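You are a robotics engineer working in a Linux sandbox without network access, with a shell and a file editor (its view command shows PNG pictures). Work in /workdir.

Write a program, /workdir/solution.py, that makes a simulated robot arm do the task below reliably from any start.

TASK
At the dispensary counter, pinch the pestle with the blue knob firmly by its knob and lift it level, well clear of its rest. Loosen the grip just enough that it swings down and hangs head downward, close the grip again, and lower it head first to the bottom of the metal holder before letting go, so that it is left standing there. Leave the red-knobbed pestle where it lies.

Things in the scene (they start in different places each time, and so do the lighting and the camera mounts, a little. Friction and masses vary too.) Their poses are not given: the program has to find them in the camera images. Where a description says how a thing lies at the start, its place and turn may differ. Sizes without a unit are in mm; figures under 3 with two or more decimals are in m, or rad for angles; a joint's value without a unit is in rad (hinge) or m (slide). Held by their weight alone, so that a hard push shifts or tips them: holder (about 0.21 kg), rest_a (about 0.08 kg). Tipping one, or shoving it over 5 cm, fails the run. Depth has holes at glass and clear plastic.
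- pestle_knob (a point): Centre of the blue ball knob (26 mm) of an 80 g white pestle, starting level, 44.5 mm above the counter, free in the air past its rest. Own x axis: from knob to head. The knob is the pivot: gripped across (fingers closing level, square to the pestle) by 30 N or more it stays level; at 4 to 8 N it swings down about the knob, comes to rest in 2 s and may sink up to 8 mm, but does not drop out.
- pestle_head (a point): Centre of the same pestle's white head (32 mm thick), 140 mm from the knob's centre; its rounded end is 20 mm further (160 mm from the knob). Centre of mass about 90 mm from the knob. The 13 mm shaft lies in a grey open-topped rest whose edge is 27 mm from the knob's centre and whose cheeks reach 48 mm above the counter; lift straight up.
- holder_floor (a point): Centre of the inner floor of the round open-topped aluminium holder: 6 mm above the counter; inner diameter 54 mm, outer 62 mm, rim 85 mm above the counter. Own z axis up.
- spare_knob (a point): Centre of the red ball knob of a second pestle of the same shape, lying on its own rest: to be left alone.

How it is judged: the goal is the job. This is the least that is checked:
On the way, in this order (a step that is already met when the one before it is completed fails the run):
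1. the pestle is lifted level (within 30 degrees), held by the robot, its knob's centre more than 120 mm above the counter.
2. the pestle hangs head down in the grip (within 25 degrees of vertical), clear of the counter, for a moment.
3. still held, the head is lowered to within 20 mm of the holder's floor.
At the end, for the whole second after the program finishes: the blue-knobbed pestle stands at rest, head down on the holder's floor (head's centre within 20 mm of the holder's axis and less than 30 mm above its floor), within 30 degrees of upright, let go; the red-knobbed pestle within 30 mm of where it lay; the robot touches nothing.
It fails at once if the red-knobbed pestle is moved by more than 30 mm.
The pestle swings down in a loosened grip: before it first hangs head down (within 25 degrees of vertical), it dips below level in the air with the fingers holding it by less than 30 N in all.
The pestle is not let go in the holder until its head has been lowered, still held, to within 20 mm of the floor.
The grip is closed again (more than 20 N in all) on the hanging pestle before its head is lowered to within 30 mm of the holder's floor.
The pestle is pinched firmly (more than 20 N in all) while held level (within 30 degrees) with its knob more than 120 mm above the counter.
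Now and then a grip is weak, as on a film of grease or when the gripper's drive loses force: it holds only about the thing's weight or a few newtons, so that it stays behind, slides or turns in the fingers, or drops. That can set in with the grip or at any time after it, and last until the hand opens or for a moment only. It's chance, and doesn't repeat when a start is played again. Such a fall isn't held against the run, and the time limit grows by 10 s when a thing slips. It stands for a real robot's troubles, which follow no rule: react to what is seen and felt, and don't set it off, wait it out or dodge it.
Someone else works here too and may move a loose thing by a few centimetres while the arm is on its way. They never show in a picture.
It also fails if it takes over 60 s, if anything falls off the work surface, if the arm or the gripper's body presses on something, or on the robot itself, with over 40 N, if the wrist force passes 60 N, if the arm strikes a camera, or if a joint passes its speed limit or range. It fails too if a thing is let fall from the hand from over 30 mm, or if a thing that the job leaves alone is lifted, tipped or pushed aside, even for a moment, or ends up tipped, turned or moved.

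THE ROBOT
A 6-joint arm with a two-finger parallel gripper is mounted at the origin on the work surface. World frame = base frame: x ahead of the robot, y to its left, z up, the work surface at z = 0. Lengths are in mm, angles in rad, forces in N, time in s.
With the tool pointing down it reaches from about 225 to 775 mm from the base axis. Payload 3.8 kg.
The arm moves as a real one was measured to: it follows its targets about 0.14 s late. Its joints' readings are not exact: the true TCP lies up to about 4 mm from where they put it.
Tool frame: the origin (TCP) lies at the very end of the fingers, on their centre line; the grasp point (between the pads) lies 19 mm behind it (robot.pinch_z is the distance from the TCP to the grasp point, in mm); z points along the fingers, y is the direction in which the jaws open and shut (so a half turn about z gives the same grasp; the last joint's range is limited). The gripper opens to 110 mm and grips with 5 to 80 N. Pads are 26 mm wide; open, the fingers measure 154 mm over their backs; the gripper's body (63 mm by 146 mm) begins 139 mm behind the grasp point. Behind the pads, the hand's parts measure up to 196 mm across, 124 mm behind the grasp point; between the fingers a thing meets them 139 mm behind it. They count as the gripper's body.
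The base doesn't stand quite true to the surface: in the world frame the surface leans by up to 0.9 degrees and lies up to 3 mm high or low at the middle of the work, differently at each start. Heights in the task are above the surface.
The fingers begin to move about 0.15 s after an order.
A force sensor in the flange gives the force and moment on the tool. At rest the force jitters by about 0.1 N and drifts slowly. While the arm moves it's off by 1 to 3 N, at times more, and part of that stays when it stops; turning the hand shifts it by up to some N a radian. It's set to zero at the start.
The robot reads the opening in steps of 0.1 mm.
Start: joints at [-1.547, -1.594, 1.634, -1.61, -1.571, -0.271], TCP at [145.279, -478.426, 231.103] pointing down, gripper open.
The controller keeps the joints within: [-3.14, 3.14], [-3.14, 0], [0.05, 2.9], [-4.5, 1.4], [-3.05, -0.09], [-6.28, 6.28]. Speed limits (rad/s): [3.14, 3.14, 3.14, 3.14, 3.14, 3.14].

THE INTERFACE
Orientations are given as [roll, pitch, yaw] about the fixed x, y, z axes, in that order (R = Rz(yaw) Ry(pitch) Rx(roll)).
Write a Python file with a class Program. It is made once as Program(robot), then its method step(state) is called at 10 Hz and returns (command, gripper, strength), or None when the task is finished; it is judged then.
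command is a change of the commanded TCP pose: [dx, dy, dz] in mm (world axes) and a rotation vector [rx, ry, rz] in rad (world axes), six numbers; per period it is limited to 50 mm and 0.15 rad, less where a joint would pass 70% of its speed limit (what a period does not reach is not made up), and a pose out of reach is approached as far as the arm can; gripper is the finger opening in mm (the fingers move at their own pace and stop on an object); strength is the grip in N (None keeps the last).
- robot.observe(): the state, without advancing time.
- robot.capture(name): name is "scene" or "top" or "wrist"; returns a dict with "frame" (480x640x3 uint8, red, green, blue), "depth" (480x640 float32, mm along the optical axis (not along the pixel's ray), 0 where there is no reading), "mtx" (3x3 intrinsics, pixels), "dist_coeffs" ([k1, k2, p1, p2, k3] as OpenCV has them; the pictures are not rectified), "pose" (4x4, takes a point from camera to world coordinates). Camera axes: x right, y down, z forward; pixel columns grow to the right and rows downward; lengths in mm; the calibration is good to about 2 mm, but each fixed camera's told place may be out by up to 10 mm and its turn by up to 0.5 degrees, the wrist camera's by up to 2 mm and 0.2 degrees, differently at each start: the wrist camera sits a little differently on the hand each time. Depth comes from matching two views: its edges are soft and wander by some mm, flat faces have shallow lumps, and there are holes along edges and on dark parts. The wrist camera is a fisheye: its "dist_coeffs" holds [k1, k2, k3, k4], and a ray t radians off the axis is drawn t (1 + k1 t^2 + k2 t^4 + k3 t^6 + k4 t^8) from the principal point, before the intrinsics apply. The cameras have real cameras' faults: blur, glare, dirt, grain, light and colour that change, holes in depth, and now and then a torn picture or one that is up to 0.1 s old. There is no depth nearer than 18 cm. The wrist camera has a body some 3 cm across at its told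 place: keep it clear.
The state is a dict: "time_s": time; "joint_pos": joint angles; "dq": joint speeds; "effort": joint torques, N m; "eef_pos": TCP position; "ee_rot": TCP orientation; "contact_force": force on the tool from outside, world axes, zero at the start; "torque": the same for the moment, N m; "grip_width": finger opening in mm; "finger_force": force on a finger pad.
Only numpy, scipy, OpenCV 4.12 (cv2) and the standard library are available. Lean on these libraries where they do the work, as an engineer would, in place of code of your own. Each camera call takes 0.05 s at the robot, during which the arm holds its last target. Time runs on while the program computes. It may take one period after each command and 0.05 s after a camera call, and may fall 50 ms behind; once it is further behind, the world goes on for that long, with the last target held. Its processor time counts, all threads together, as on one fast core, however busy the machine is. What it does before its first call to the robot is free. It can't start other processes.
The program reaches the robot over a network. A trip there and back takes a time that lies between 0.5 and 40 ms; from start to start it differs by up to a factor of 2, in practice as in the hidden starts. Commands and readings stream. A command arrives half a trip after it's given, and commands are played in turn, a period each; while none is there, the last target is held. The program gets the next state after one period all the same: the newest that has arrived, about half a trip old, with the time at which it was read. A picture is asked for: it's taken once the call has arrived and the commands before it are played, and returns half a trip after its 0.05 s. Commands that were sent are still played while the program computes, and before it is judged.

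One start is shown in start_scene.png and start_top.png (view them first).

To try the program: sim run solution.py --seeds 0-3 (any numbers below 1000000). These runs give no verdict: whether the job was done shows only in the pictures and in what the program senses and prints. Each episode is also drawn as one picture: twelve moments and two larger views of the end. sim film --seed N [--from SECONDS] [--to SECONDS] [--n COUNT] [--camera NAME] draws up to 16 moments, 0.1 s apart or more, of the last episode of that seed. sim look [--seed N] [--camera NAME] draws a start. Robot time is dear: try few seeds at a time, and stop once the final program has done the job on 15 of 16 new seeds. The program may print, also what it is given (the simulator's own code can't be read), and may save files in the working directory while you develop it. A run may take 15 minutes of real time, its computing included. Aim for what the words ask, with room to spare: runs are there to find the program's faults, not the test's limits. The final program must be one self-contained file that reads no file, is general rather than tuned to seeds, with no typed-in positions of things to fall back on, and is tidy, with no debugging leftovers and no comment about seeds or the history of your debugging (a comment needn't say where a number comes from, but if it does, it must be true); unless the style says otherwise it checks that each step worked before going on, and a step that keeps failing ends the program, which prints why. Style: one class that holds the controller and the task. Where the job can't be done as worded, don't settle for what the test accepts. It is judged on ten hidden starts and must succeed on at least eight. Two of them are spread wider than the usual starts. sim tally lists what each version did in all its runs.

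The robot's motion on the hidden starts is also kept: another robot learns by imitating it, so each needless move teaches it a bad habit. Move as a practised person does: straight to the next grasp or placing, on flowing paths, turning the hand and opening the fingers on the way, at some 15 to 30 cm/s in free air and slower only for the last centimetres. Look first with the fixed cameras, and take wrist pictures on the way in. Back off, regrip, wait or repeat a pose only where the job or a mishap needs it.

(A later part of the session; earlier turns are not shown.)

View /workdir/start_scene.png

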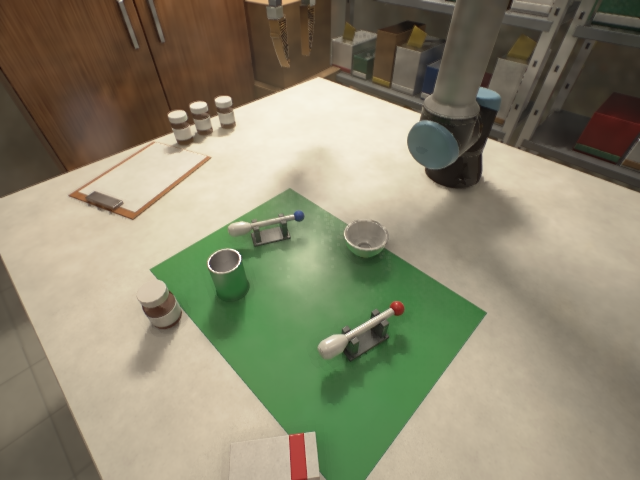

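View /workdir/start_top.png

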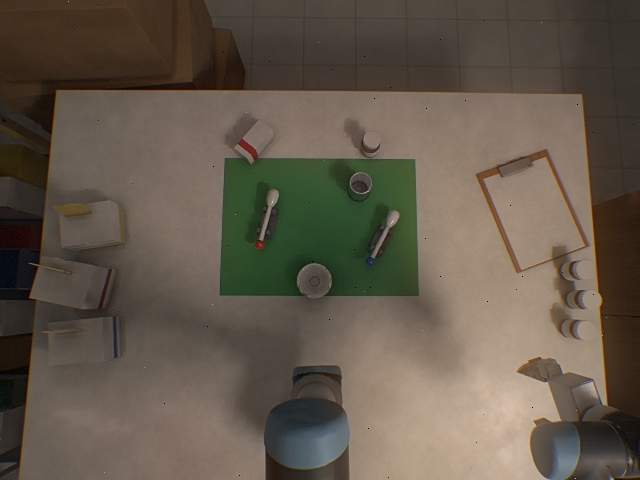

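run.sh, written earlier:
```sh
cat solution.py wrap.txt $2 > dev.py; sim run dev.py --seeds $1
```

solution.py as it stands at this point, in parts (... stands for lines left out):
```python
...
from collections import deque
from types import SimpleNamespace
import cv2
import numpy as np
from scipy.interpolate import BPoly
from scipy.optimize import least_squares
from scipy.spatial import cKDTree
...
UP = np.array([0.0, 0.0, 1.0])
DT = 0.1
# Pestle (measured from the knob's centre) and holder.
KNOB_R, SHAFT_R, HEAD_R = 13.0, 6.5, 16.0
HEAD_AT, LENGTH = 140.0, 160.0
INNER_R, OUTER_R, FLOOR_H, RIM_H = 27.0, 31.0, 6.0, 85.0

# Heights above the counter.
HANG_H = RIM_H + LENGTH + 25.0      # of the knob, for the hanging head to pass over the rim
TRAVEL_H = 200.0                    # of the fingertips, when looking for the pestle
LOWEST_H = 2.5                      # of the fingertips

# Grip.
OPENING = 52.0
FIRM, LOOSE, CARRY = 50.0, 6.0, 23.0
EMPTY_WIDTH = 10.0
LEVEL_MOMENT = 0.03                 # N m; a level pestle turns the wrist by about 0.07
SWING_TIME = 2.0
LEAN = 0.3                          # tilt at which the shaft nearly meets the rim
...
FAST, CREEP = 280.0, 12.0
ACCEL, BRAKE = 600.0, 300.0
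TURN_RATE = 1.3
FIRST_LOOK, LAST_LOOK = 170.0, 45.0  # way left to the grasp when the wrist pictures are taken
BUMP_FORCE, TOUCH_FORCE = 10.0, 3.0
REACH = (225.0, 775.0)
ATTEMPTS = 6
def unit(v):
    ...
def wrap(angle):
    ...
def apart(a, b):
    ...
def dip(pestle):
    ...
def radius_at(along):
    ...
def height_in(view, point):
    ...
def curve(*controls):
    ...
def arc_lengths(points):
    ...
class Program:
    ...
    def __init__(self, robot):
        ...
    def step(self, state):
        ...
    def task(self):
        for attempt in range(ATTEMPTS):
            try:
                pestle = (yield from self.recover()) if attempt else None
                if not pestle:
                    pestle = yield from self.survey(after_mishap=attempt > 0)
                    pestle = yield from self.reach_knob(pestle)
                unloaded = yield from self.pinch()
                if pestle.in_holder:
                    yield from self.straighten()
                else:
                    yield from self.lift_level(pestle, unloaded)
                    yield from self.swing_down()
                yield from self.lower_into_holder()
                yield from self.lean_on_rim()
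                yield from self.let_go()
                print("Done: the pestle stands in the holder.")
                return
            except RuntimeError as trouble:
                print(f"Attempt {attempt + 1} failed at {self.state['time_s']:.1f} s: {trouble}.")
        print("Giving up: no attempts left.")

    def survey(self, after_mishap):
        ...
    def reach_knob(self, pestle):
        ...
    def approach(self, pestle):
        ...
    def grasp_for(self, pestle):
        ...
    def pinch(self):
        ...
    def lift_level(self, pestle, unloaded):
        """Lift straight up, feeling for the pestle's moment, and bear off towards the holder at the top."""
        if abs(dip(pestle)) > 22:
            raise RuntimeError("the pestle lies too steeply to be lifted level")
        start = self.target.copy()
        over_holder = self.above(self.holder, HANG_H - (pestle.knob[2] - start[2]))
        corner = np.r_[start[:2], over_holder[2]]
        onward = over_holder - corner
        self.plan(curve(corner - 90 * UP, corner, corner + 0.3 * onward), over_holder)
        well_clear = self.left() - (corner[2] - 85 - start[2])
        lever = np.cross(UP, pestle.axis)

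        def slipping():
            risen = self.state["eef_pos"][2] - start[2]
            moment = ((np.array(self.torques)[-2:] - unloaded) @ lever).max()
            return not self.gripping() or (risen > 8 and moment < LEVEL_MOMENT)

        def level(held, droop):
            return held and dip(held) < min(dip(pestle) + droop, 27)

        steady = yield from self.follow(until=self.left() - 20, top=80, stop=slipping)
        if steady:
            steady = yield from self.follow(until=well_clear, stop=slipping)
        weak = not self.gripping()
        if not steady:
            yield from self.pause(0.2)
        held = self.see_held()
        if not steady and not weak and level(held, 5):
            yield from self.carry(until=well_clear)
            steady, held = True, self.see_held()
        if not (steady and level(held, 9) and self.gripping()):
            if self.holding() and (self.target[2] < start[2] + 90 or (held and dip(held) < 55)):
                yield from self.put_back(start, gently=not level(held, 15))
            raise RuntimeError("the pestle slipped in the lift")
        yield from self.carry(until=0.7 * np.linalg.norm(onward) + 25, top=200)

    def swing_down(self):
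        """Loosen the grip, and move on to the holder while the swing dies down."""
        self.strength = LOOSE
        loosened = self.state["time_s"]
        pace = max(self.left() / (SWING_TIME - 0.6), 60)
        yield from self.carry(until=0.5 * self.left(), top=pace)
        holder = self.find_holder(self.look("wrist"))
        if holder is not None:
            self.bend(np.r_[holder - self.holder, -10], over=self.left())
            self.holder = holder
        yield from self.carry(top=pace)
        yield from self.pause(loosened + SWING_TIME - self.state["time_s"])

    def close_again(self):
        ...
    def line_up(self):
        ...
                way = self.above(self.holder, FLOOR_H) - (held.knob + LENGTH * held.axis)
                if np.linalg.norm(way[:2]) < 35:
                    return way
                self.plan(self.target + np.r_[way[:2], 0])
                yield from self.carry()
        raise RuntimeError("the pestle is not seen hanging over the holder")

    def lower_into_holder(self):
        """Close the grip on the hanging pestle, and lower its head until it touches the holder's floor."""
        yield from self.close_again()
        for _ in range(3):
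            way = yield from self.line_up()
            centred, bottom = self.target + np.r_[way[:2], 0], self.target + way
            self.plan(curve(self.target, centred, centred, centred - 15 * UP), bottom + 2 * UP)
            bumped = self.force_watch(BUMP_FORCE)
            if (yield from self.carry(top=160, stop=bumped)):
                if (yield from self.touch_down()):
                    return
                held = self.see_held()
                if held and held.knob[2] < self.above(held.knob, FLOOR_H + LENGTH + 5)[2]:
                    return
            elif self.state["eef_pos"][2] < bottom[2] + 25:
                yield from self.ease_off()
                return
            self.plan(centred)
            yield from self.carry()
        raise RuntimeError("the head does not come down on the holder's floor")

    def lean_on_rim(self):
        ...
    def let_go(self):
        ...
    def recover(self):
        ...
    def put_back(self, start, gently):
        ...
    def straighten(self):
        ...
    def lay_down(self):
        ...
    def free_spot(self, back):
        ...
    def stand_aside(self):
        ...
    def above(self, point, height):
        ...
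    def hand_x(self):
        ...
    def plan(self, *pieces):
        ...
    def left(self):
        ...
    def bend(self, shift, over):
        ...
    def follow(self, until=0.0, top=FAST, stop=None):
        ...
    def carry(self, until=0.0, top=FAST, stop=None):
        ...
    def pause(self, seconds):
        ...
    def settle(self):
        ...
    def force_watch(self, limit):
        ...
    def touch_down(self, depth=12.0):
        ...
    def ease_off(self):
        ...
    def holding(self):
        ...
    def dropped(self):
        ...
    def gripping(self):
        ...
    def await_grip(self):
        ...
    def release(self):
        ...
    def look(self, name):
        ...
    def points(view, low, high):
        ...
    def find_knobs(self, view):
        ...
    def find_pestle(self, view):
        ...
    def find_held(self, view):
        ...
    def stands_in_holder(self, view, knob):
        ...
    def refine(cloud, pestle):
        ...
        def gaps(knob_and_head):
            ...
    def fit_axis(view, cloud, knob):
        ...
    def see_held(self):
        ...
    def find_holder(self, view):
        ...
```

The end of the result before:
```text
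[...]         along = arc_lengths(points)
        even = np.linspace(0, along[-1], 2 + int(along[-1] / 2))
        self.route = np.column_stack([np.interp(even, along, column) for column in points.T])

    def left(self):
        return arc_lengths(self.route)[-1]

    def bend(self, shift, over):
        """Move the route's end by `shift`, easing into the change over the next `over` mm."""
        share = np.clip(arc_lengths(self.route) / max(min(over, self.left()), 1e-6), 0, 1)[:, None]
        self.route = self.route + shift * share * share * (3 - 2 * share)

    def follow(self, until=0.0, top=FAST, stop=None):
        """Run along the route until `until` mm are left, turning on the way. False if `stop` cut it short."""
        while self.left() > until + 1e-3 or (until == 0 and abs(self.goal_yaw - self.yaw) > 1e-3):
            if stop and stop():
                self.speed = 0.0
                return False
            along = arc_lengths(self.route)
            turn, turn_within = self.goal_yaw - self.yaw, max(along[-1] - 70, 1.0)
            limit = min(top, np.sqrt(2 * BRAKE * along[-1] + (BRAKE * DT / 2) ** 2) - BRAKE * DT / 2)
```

```bash
cd /workdir; grep 'lower_into' data/r18340406.log | tail -9 | cut -c1-150; python3 - <<'E'
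s=open('solution.py').read()
def rep(a,b):
    global s
    assert s.count(a)==1,a
    s=s.replace(a,b)
rep("# of the fingertips, when looking for the pestle","# of the fingertips, for passing over things")
rep("""            self.bend(np.r_[holder - self.holder, -10], over=self.left())""","""            # With the rim located, the head can come closer down to it.
            self.bend(np.r_[holder - self.holder, -10], over=self.left())""")
rep("""        held = self.see_held()
        if not steady and not weak and level(held, 5):
""","""        held = self.see_held()
        if not steady and not weak and level(held, 5):  # the picture overrules the noisy moment
""")
open('solution.py','w').write(s)
E
sim run solution.py --seeds 100-107
cat > mont.py <<'E'
import cv2,sys,glob,os,numpy as np
T=[]
for s in range(int(sys.argv[1]),int(sys.argv[2])+1):
    f=max(glob.glob(f'pics/film_*_{s}.png'),key=os.path.getmtime);im=cv2.imread(f)
    t=np.hstack([cv2.resize(im[225:450,300:600],(400,300)),cv2.resize(im[225:450,600:900],(400,300)),cv2.resize(im[450:675,900:1200],(400,300)),cv2.resize(im[800:980,180:420],(400,300))])
    cv2.putText(t,str(s),(5,290),0,1,(0,0,255),2);T.append(t)
cv2.imwrite('pics/m.png',np.vstack(T))
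E
python3 mont.py 100 107
```

View /workdir/pics/m.png

```text
8.37 lower_into_holder/carry/follow p[537.3 -65.5 248.7] cmd[ -5.8   2.5 -13.1] F[ 0.1 -1.8 -0.5] T[-0.06 -0.13 -0.01] w22.0 f23.0  0ms
8.47 lower_into_holder/carry/follow p[534.6 -64.3 247. ] cmd[ -3.1   1.3 -27.4] F[-0.1 -1.9  1.1] T[ 0.    0.02 -0.01] w22.0 f23.0  1ms
8.57 lower_into_holder/carry/follow p[532.7 -63.5 239. ] cmd[ -1.2   0.6 -35.4] F[-0.1 -1.8  0.5] T[-0.01  0.01 -0.  ] w22.0 f23.0  1ms
8.67 lower_into_holder/carry/follow p[532.  -63.3 225.5] cmd[ -0.5   0.3 -37. ] F[-0.7 -2.2  0.1] T[-0.01 -0.   -0.01] w22.0 f23.0  0ms
8.77 lower_into_holder/carry/follow p[531.8 -63.2 210.1] cmd[ -0.3   0.2 -33.8] F[-0.3 -1.5 -0.8] T[-0.02 -0.02 -0.01] w22.0 f23.0  0ms
8.87 lower_into_holder/carry/follow p[531.7 -63.1 195. ] cmd[ -0.2   0.2 -27.8] F[ 0.1 -2.3 -1. ] T[-0.04 -0.02 -0.01] w28.9 f0.0  0ms
8.97 lower_into_holder/carry/follow p[531.6 -63.1 182. ] cmd[ -0.1   0.1 -21. ] F[ 0.6 -2.7 -0.1] T[-0.01 -0.02 -0.01] w38.6 f0.0  0ms
9.07 lower_into_holder/carry/follow p[531.5 -63.1 171.8] cmd[ -0.1   0.1 -13.8] F[-0.2 -1.9  0.1] T[-0.02 -0.01 -0.  ] w33.0 f0.0  0ms
9.17 lower_into_holder/ease_off   p[533.2 -63.8 166.7] cmd[-1.7  0.8  0. ] F[ 0.3 -1.7 37.7] T[-0.13 -0.09 -0.01] w21.3 f23.0  0ms
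seed 100: ran (11.69 s)
  peaks (forces smoothed over 0.04 s; joint_speed as a share of its limit): {'wrist_N': 11.69, 'joint_speed': 0.22}
  printed:
    Done: the pestle stands in the holder.
seed 101: ran (12.39 s)
  peaks (forces smoothed over 0.04 s; joint_speed as a share of its limit): {'wrist_N': 6.08, 'joint_speed': 0.26}
  printed:
    Done: the pestle stands in the holder.
seed 102: ran (11.29 s)
  peaks (forces smoothed over 0.04 s; joint_speed as a share of its limit): {'wrist_N': 11.18, 'joint_speed': 0.24}; upsets: ['holder was moved 26 mm at 2.5 s']
  printed:
    Done: the pestle stands in the holder.
seed 103: ran (12.47 s)
  peaks (forces smoothed over 0.04 s; joint_speed as a share of its limit): {'wrist_N': 10.64, 'joint_speed': 0.22}; upsets: ['holder was moved 18 mm at 1.8 s']
  printed:
    Done: the pestle stands in the holder.
seed 104: ran (11.51 s)
  peaks (forces smoothed over 0.04 s; joint_speed as a share of its limit): {'wrist_N': 5.66, 'joint_speed': 0.23}
  printed:
    Done: the pestle stands in the holder.
seed 105: ran (11.59 s)
  peaks (forces smoothed over 0.04 s; joint_speed as a share of its limit): {'wrist_N': 8.48, 'joint_speed': 0.23}
  printed:
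    Done: the pestle stands in the holder.
seed 106: ran (12.89 s)
  peaks (forces smoothed over 0.04 s; joint_speed as a share of its limit): {'wrist_N': 5.32, 'joint_speed': 0.29}
  printed:
    Done: the pestle stands in the holder.
seed 107: ran (11.38 s)
  peaks (forces smoothed over 0.04 s; joint_speed as a share of its limit): {'wrist_N': 8.48, 'joint_speed': 0.23}
  printed:
    Done: the pestle stands in the holder.
seed 100 drawn, picture: /workdir/pics/film_34_100.png
seed 101 drawn, picture: /workdir/pics/film_34_101.png
seed 102 drawn, picture: /workdir/pics/film_34_102.png
seed 103 drawn, picture: /workdir/pics/film_34_103.png
seed 104 drawn, picture: /workdir/pics/film_34_104.png
seed 105 drawn, picture: /workdir/pics/film_34_105.png
seed 106 drawn, picture: /workdir/pics/film_34_106.png
seed 107 drawn, picture: /workdir/pics/film_34_107.png
8 run
```

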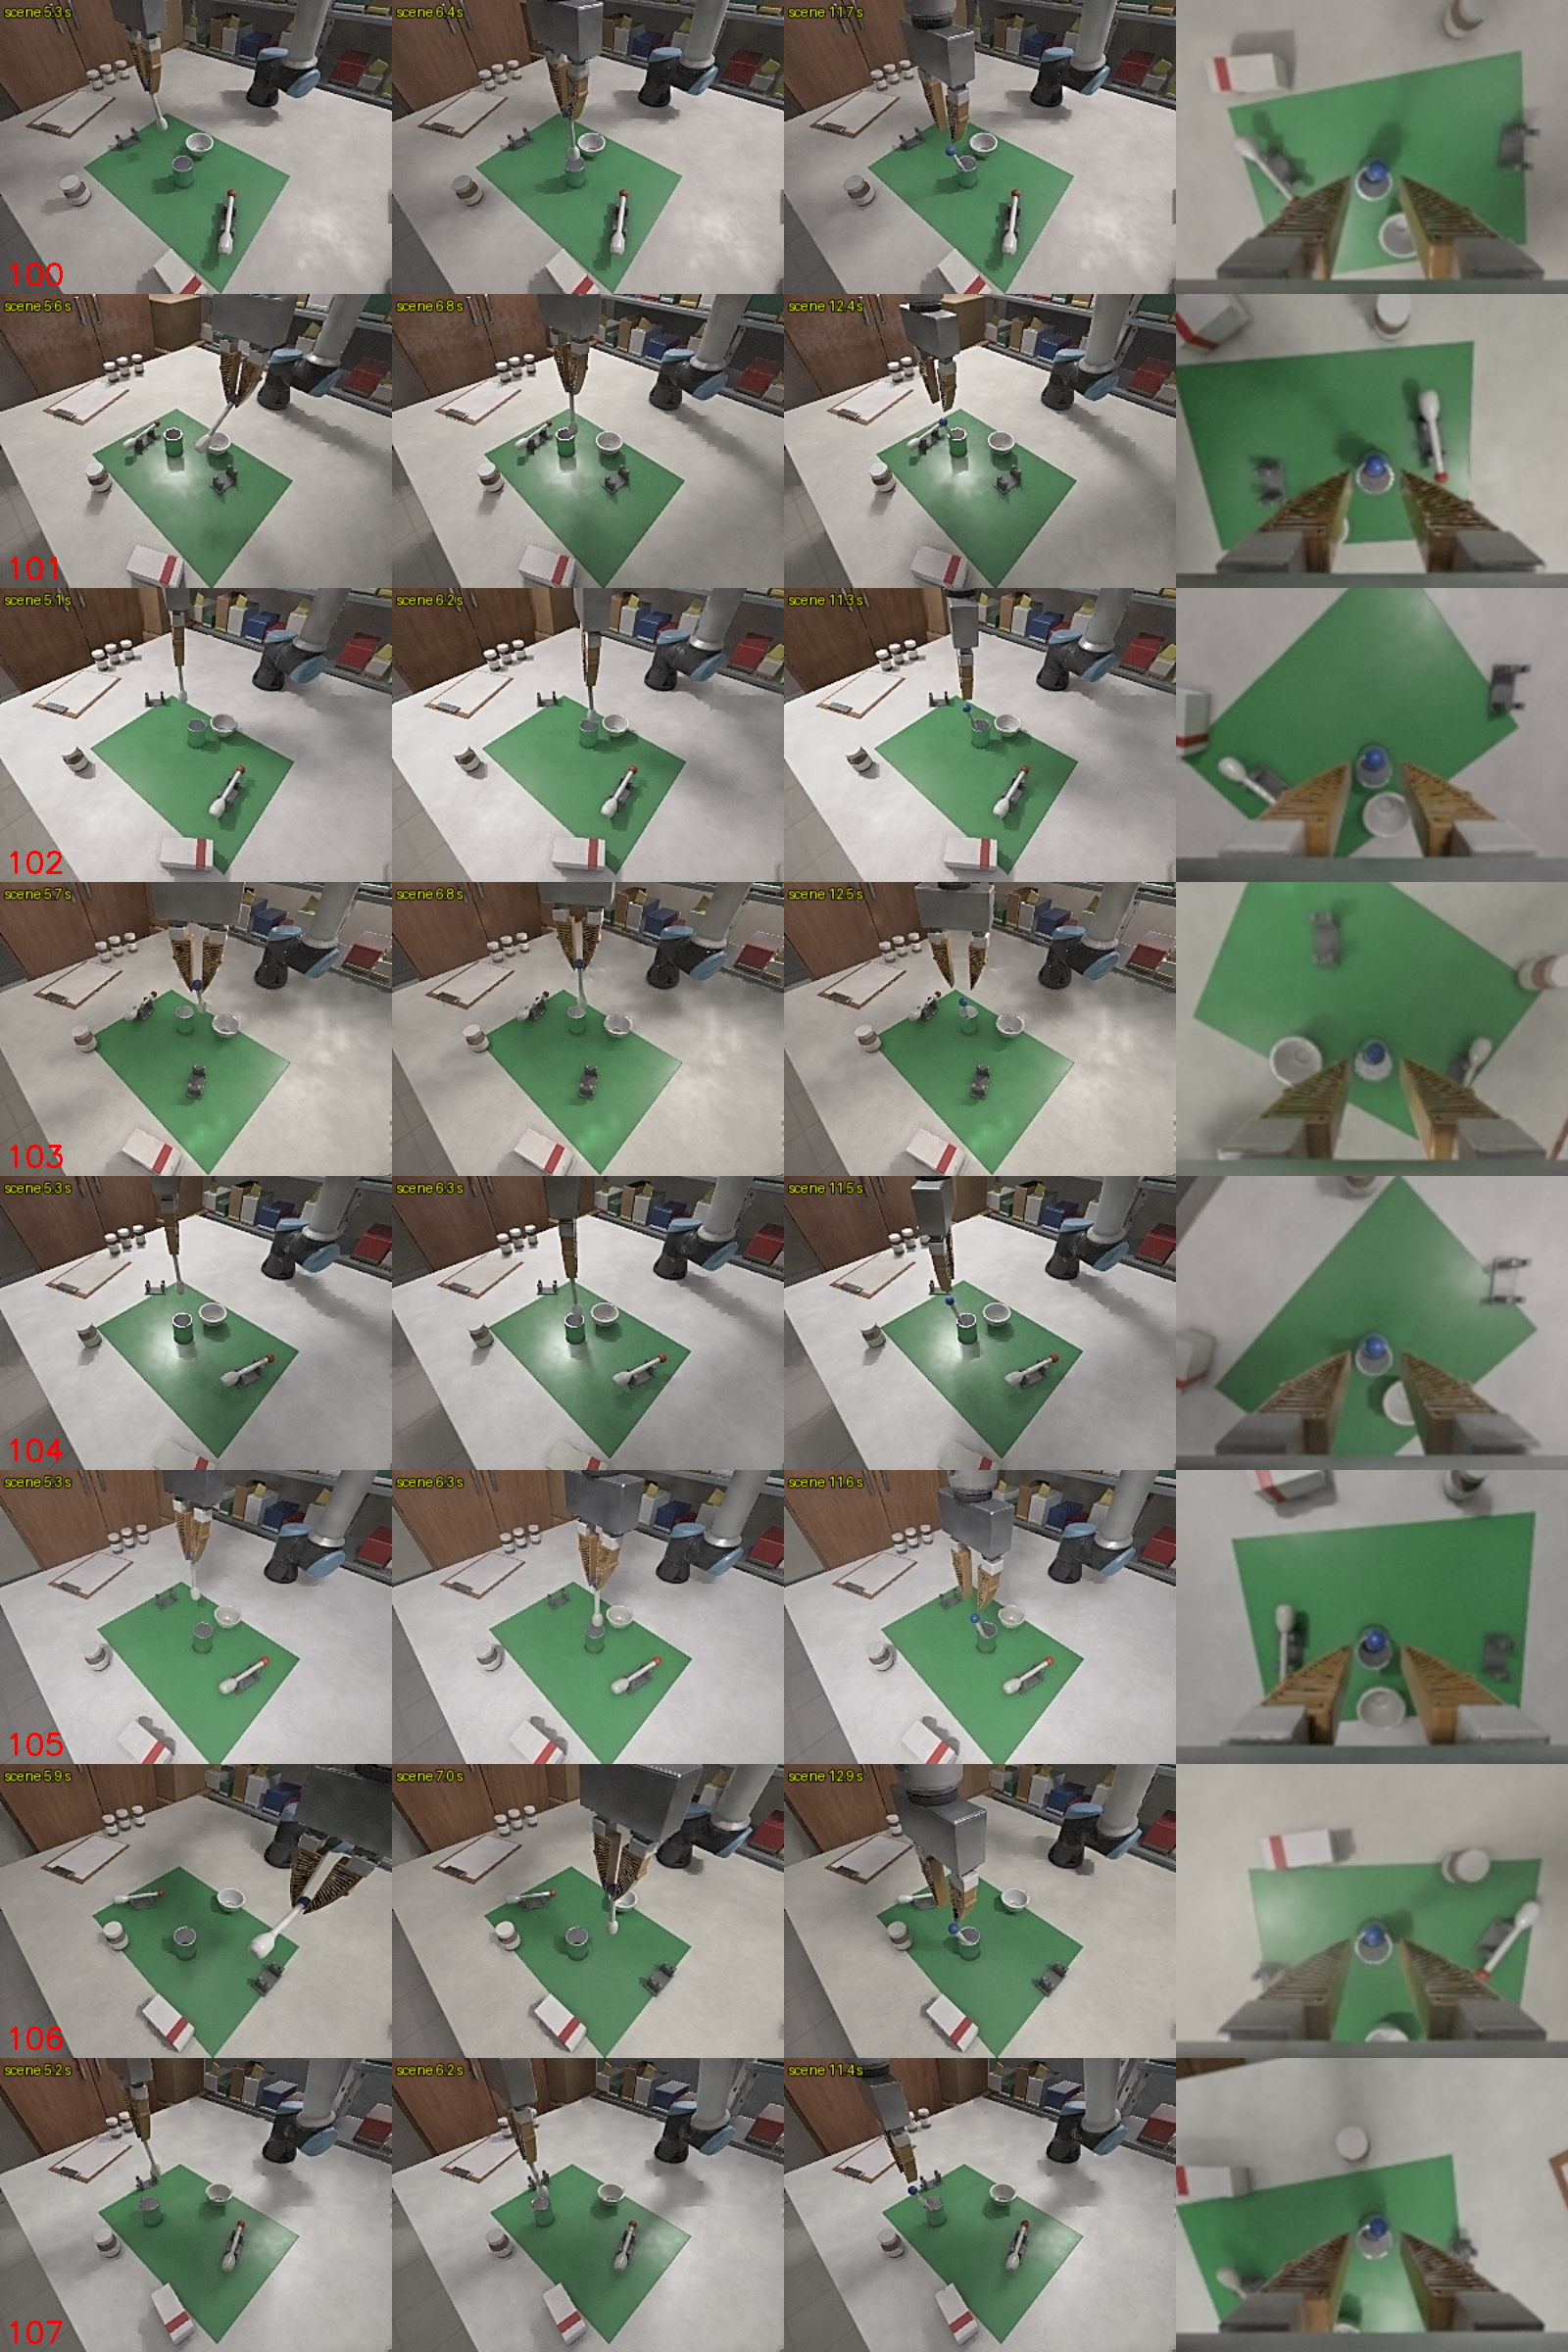

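```bash
cd /workdir; sim run solution.py --seeds 108-115 | grep -v drawn; python3 mont.py 108 115; sim tally | tail -4
```

View /workdir/pics/m.png

```text
seed 108: ran (11.72 s)
  peaks (forces smoothed over 0.04 s; joint_speed as a share of its limit): {'wrist_N': 11.16, 'joint_speed': 0.24}; upsets: ['holder was moved 27 mm at 2.1 s']
  printed:
    Done: the pestle stands in the holder.
seed 109: ran (12.34 s)
  peaks (forces smoothed over 0.04 s; joint_speed as a share of its limit): {'wrist_N': 8.94, 'joint_speed': 0.25}
  printed:
    Done: the pestle stands in the holder.
seed 110: ran (12.9 s)
  peaks (forces smoothed over 0.04 s; joint_speed as a share of its limit): {'wrist_N': 10.84, 'joint_speed': 0.3}
  printed:
    Done: the pestle stands in the holder.
seed 111: ran (11.58 s)
  peaks (forces smoothed over 0.04 s; joint_speed as a share of its limit): {'wrist_N': 9.78, 'joint_speed': 0.23}
  printed:
    Done: the pestle stands in the holder.
seed 112: ran (15.96 s)
  peaks (forces smoothed over 0.04 s; joint_speed as a share of its limit): {'wrist_N': 12.76, 'joint_speed': 0.22}
  printed:
    Attempt 1 failed at 4.9 s: the pestle slipped in the lift.
    Attempt 2 failed at 6.5 s: the pestle slipped in the lift.
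    Done: the pestle stands in the holder.
seed 113: ran (11.19 s)
  peaks (forces smoothed over 0.04 s; joint_speed as a share of its limit): {'wrist_N': 6.3, 'joint_speed': 0.23}
  printed:
    Done: the pestle stands in the holder.
seed 114: ran (12.58 s)
  peaks (forces smoothed over 0.04 s; joint_speed as a share of its limit): {'wrist_N': 10.19, 'joint_speed': 0.32}
  printed:
    Done: the pestle stands in the holder.
seed 115: ran (12.4 s)
  peaks (forces smoothed over 0.04 s; joint_speed as a share of its limit): {'wrist_N': 8.38, 'joint_speed': 0.27}
  printed:
    Done: the pestle stands in the holder.
8 run
version 12, dev.py: 1 runs, on seeds 17; peak wrist force 22 N, highest fall 3 mm, largest shift of a thing to be left alone 0 mm
version 13, dev.py: 1 runs, on seeds 16; peak wrist force 35 N, highest fall 0 mm, largest shift of a thing to be left alone 51 mm
version 14, dev.py: 1 runs, on seeds 18; peak wrist force 33 N, highest fall 31 mm, largest shift of a thing to be left alone 0 mm
version 15, solution.py as it stands: 16 runs, on seeds 100-115; peak wrist force 13 N, highest fall 0 mm, largest shift of a thing to be left alone 1 mm
```

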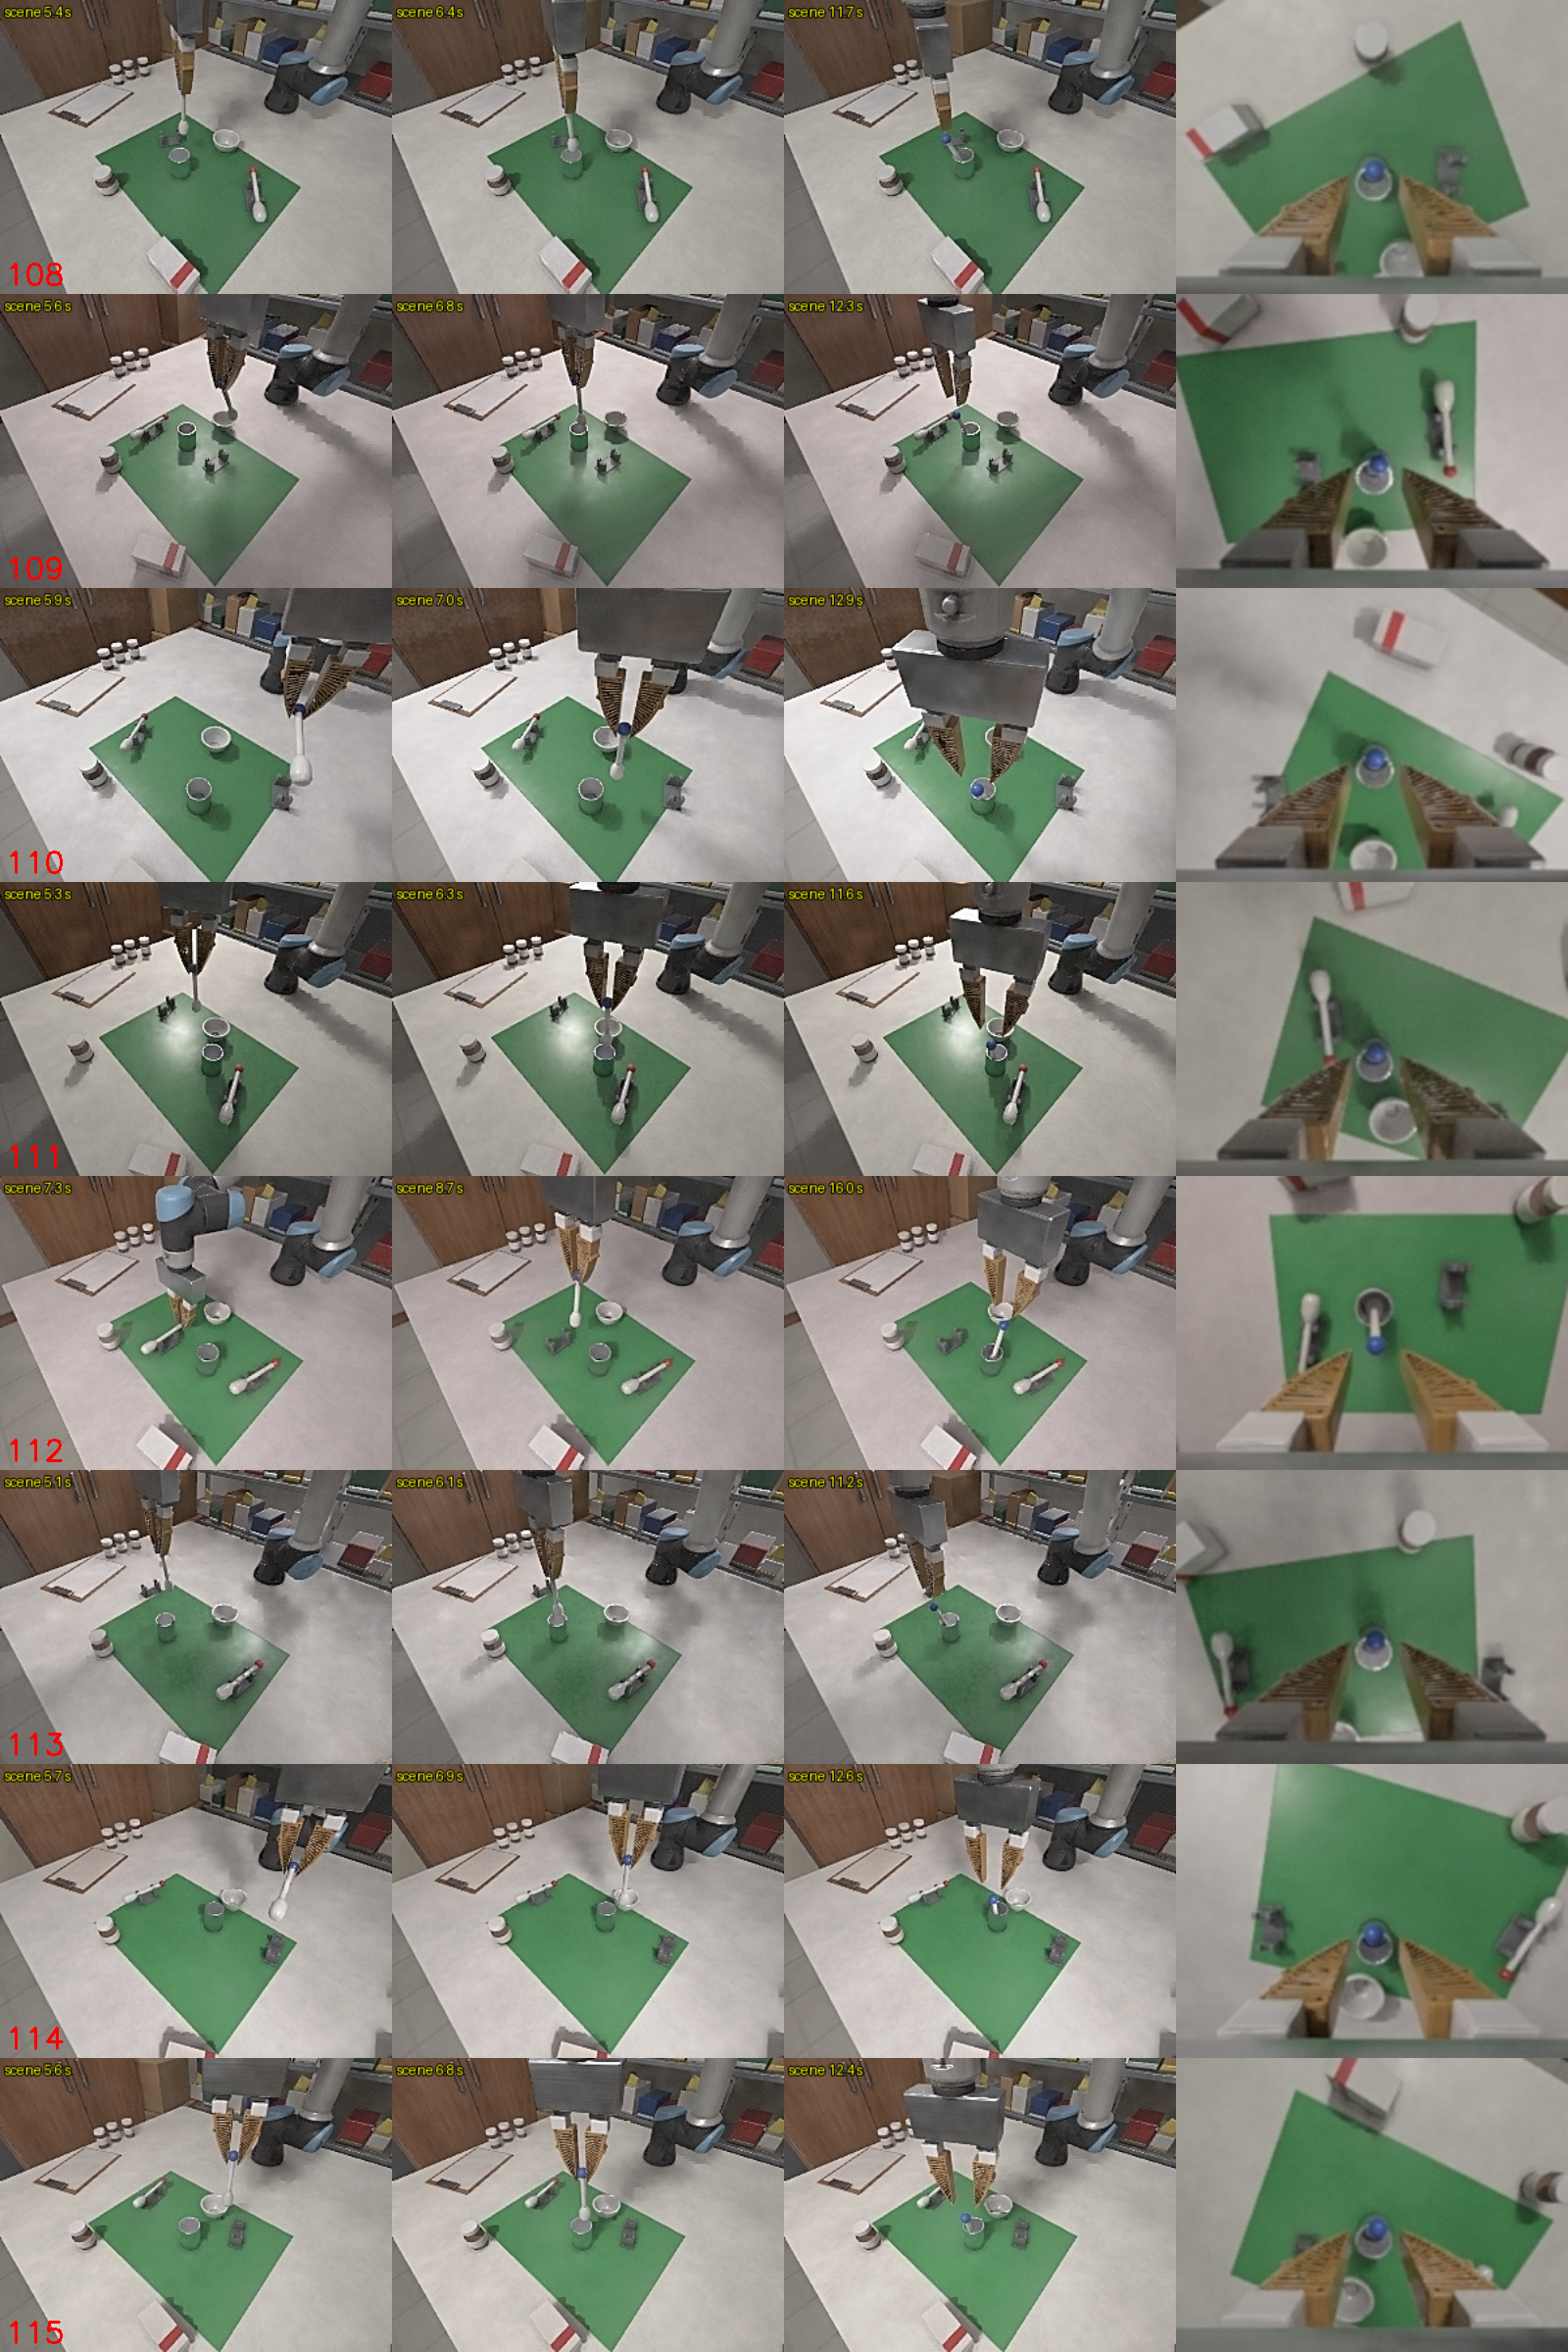

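```bash
cd /workdir; sim tally | tail -9; cat > v5.py <<'E'
import pickle,cv2,numpy as np
S=pickle.load(open('data/r18279966.pkl','rb'))
W=[s for s in S if s[0]=='wrist'][1:6]
cv2.imwrite('pics/w.png',np.hstack([cv2.resize(s[2]['frame'][40:340,220:420,::-1],None,fx=1.8,fy=1.8) for s in W]))
E
python3 v5.py; sim film --seed 16 --from 4.0 --to 9.0 --n 16; sim film --seed 112 --from 3.5 --to 8 --n 12
```

View /workdir/pics/w.png

```text
version 7, dev.py: 1 runs, on seeds 10; peak wrist force 9 N, highest fall 31 mm, largest shift of a thing to be left alone 0 mm
version 8, dev.py: 3 runs, on seeds 11-13; peak wrist force 11 N, highest fall 0 mm, largest shift of a thing to be left alone 0 mm
version 9, dev.py: 1 runs, on seeds 14; peak wrist force 13 N, highest fall 25 mm, largest shift of a thing to be left alone 0 mm
version 10, dev.py: 1 runs, on seeds 15; peak wrist force 6 N, highest fall 0 mm, largest shift of a thing to be left alone 1 mm
version 11, dev.py: 1 runs, on seeds 16; peak wrist force 52 N, highest fall 0 mm, largest shift of a thing to be left alone 46 mm
version 12, dev.py: 1 runs, on seeds 17; peak wrist force 22 N, highest fall 3 mm, largest shift of a thing to be left alone 0 mm
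version 13, dev.py: 1 runs, on seeds 16; peak wrist force 35 N, highest fall 0 mm, largest shift of a thing to be left alone 51 mm
version 14, dev.py: 1 runs, on seeds 18; peak wrist force 33 N, highest fall 31 mm, largest shift of a thing to be left alone 0 mm
version 15, solution.py as it stands: 16 runs, on seeds 100-115; peak wrist force 13 N, highest fall 0 mm, largest shift of a thing to be left alone 1 mm
picture: /workdir/pics/part_2_16.png
picture: /workdir/pics/part_3_112.png
```

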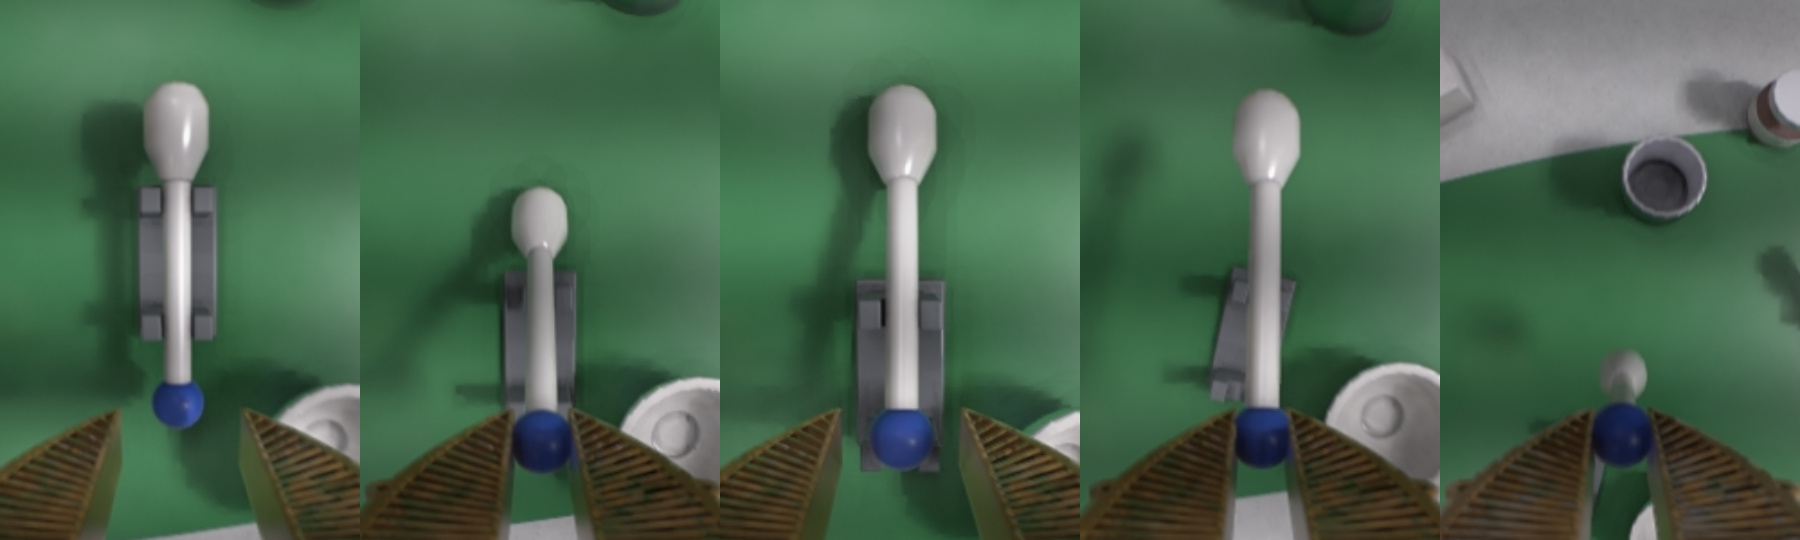

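View /workdir/pics/part_3_112.png

```bash
cd /workdir; rm -rf a1.py a2.py a3.py v.py v2.py v3.py v4.py v5.py per.py exp.py probe.py dev.py wrap.txt inj_*.txt run.sh summ.py mont.py out.txt data __pycache__; ls; grep -n -i 'seed\|open(\|pickle\|print(' solution.py; sim tally | tail -1
```

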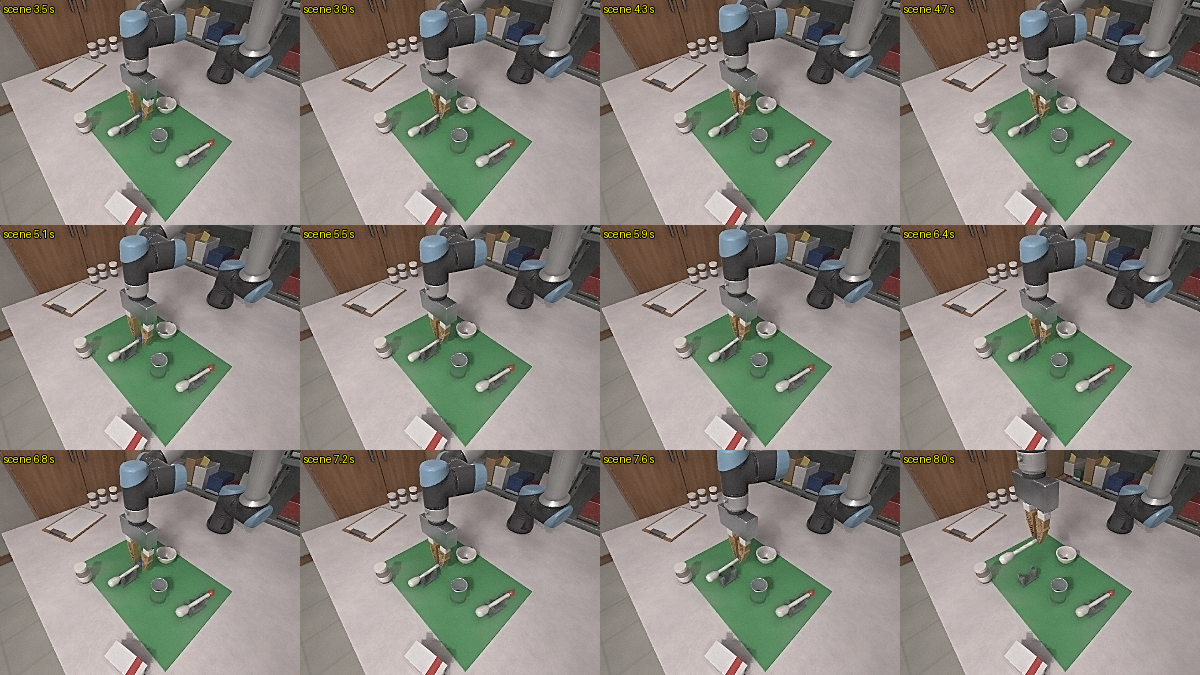

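```text
pics
solution.py
start_scene.png
start_top.png
130:                print("Done: the pestle stands in the holder.")
133:                print(f"Attempt {attempt + 1} failed at {self.state['time_s']:.1f} s: {trouble}.")
134:        print("Giving up: no attempts left.")
version 15, solution.py as it stands: 16 runs, on seeds 100-115; peak wrist force 13 N, highest fall 0 mm, largest shift of a thing to be left alone 1 mm
```

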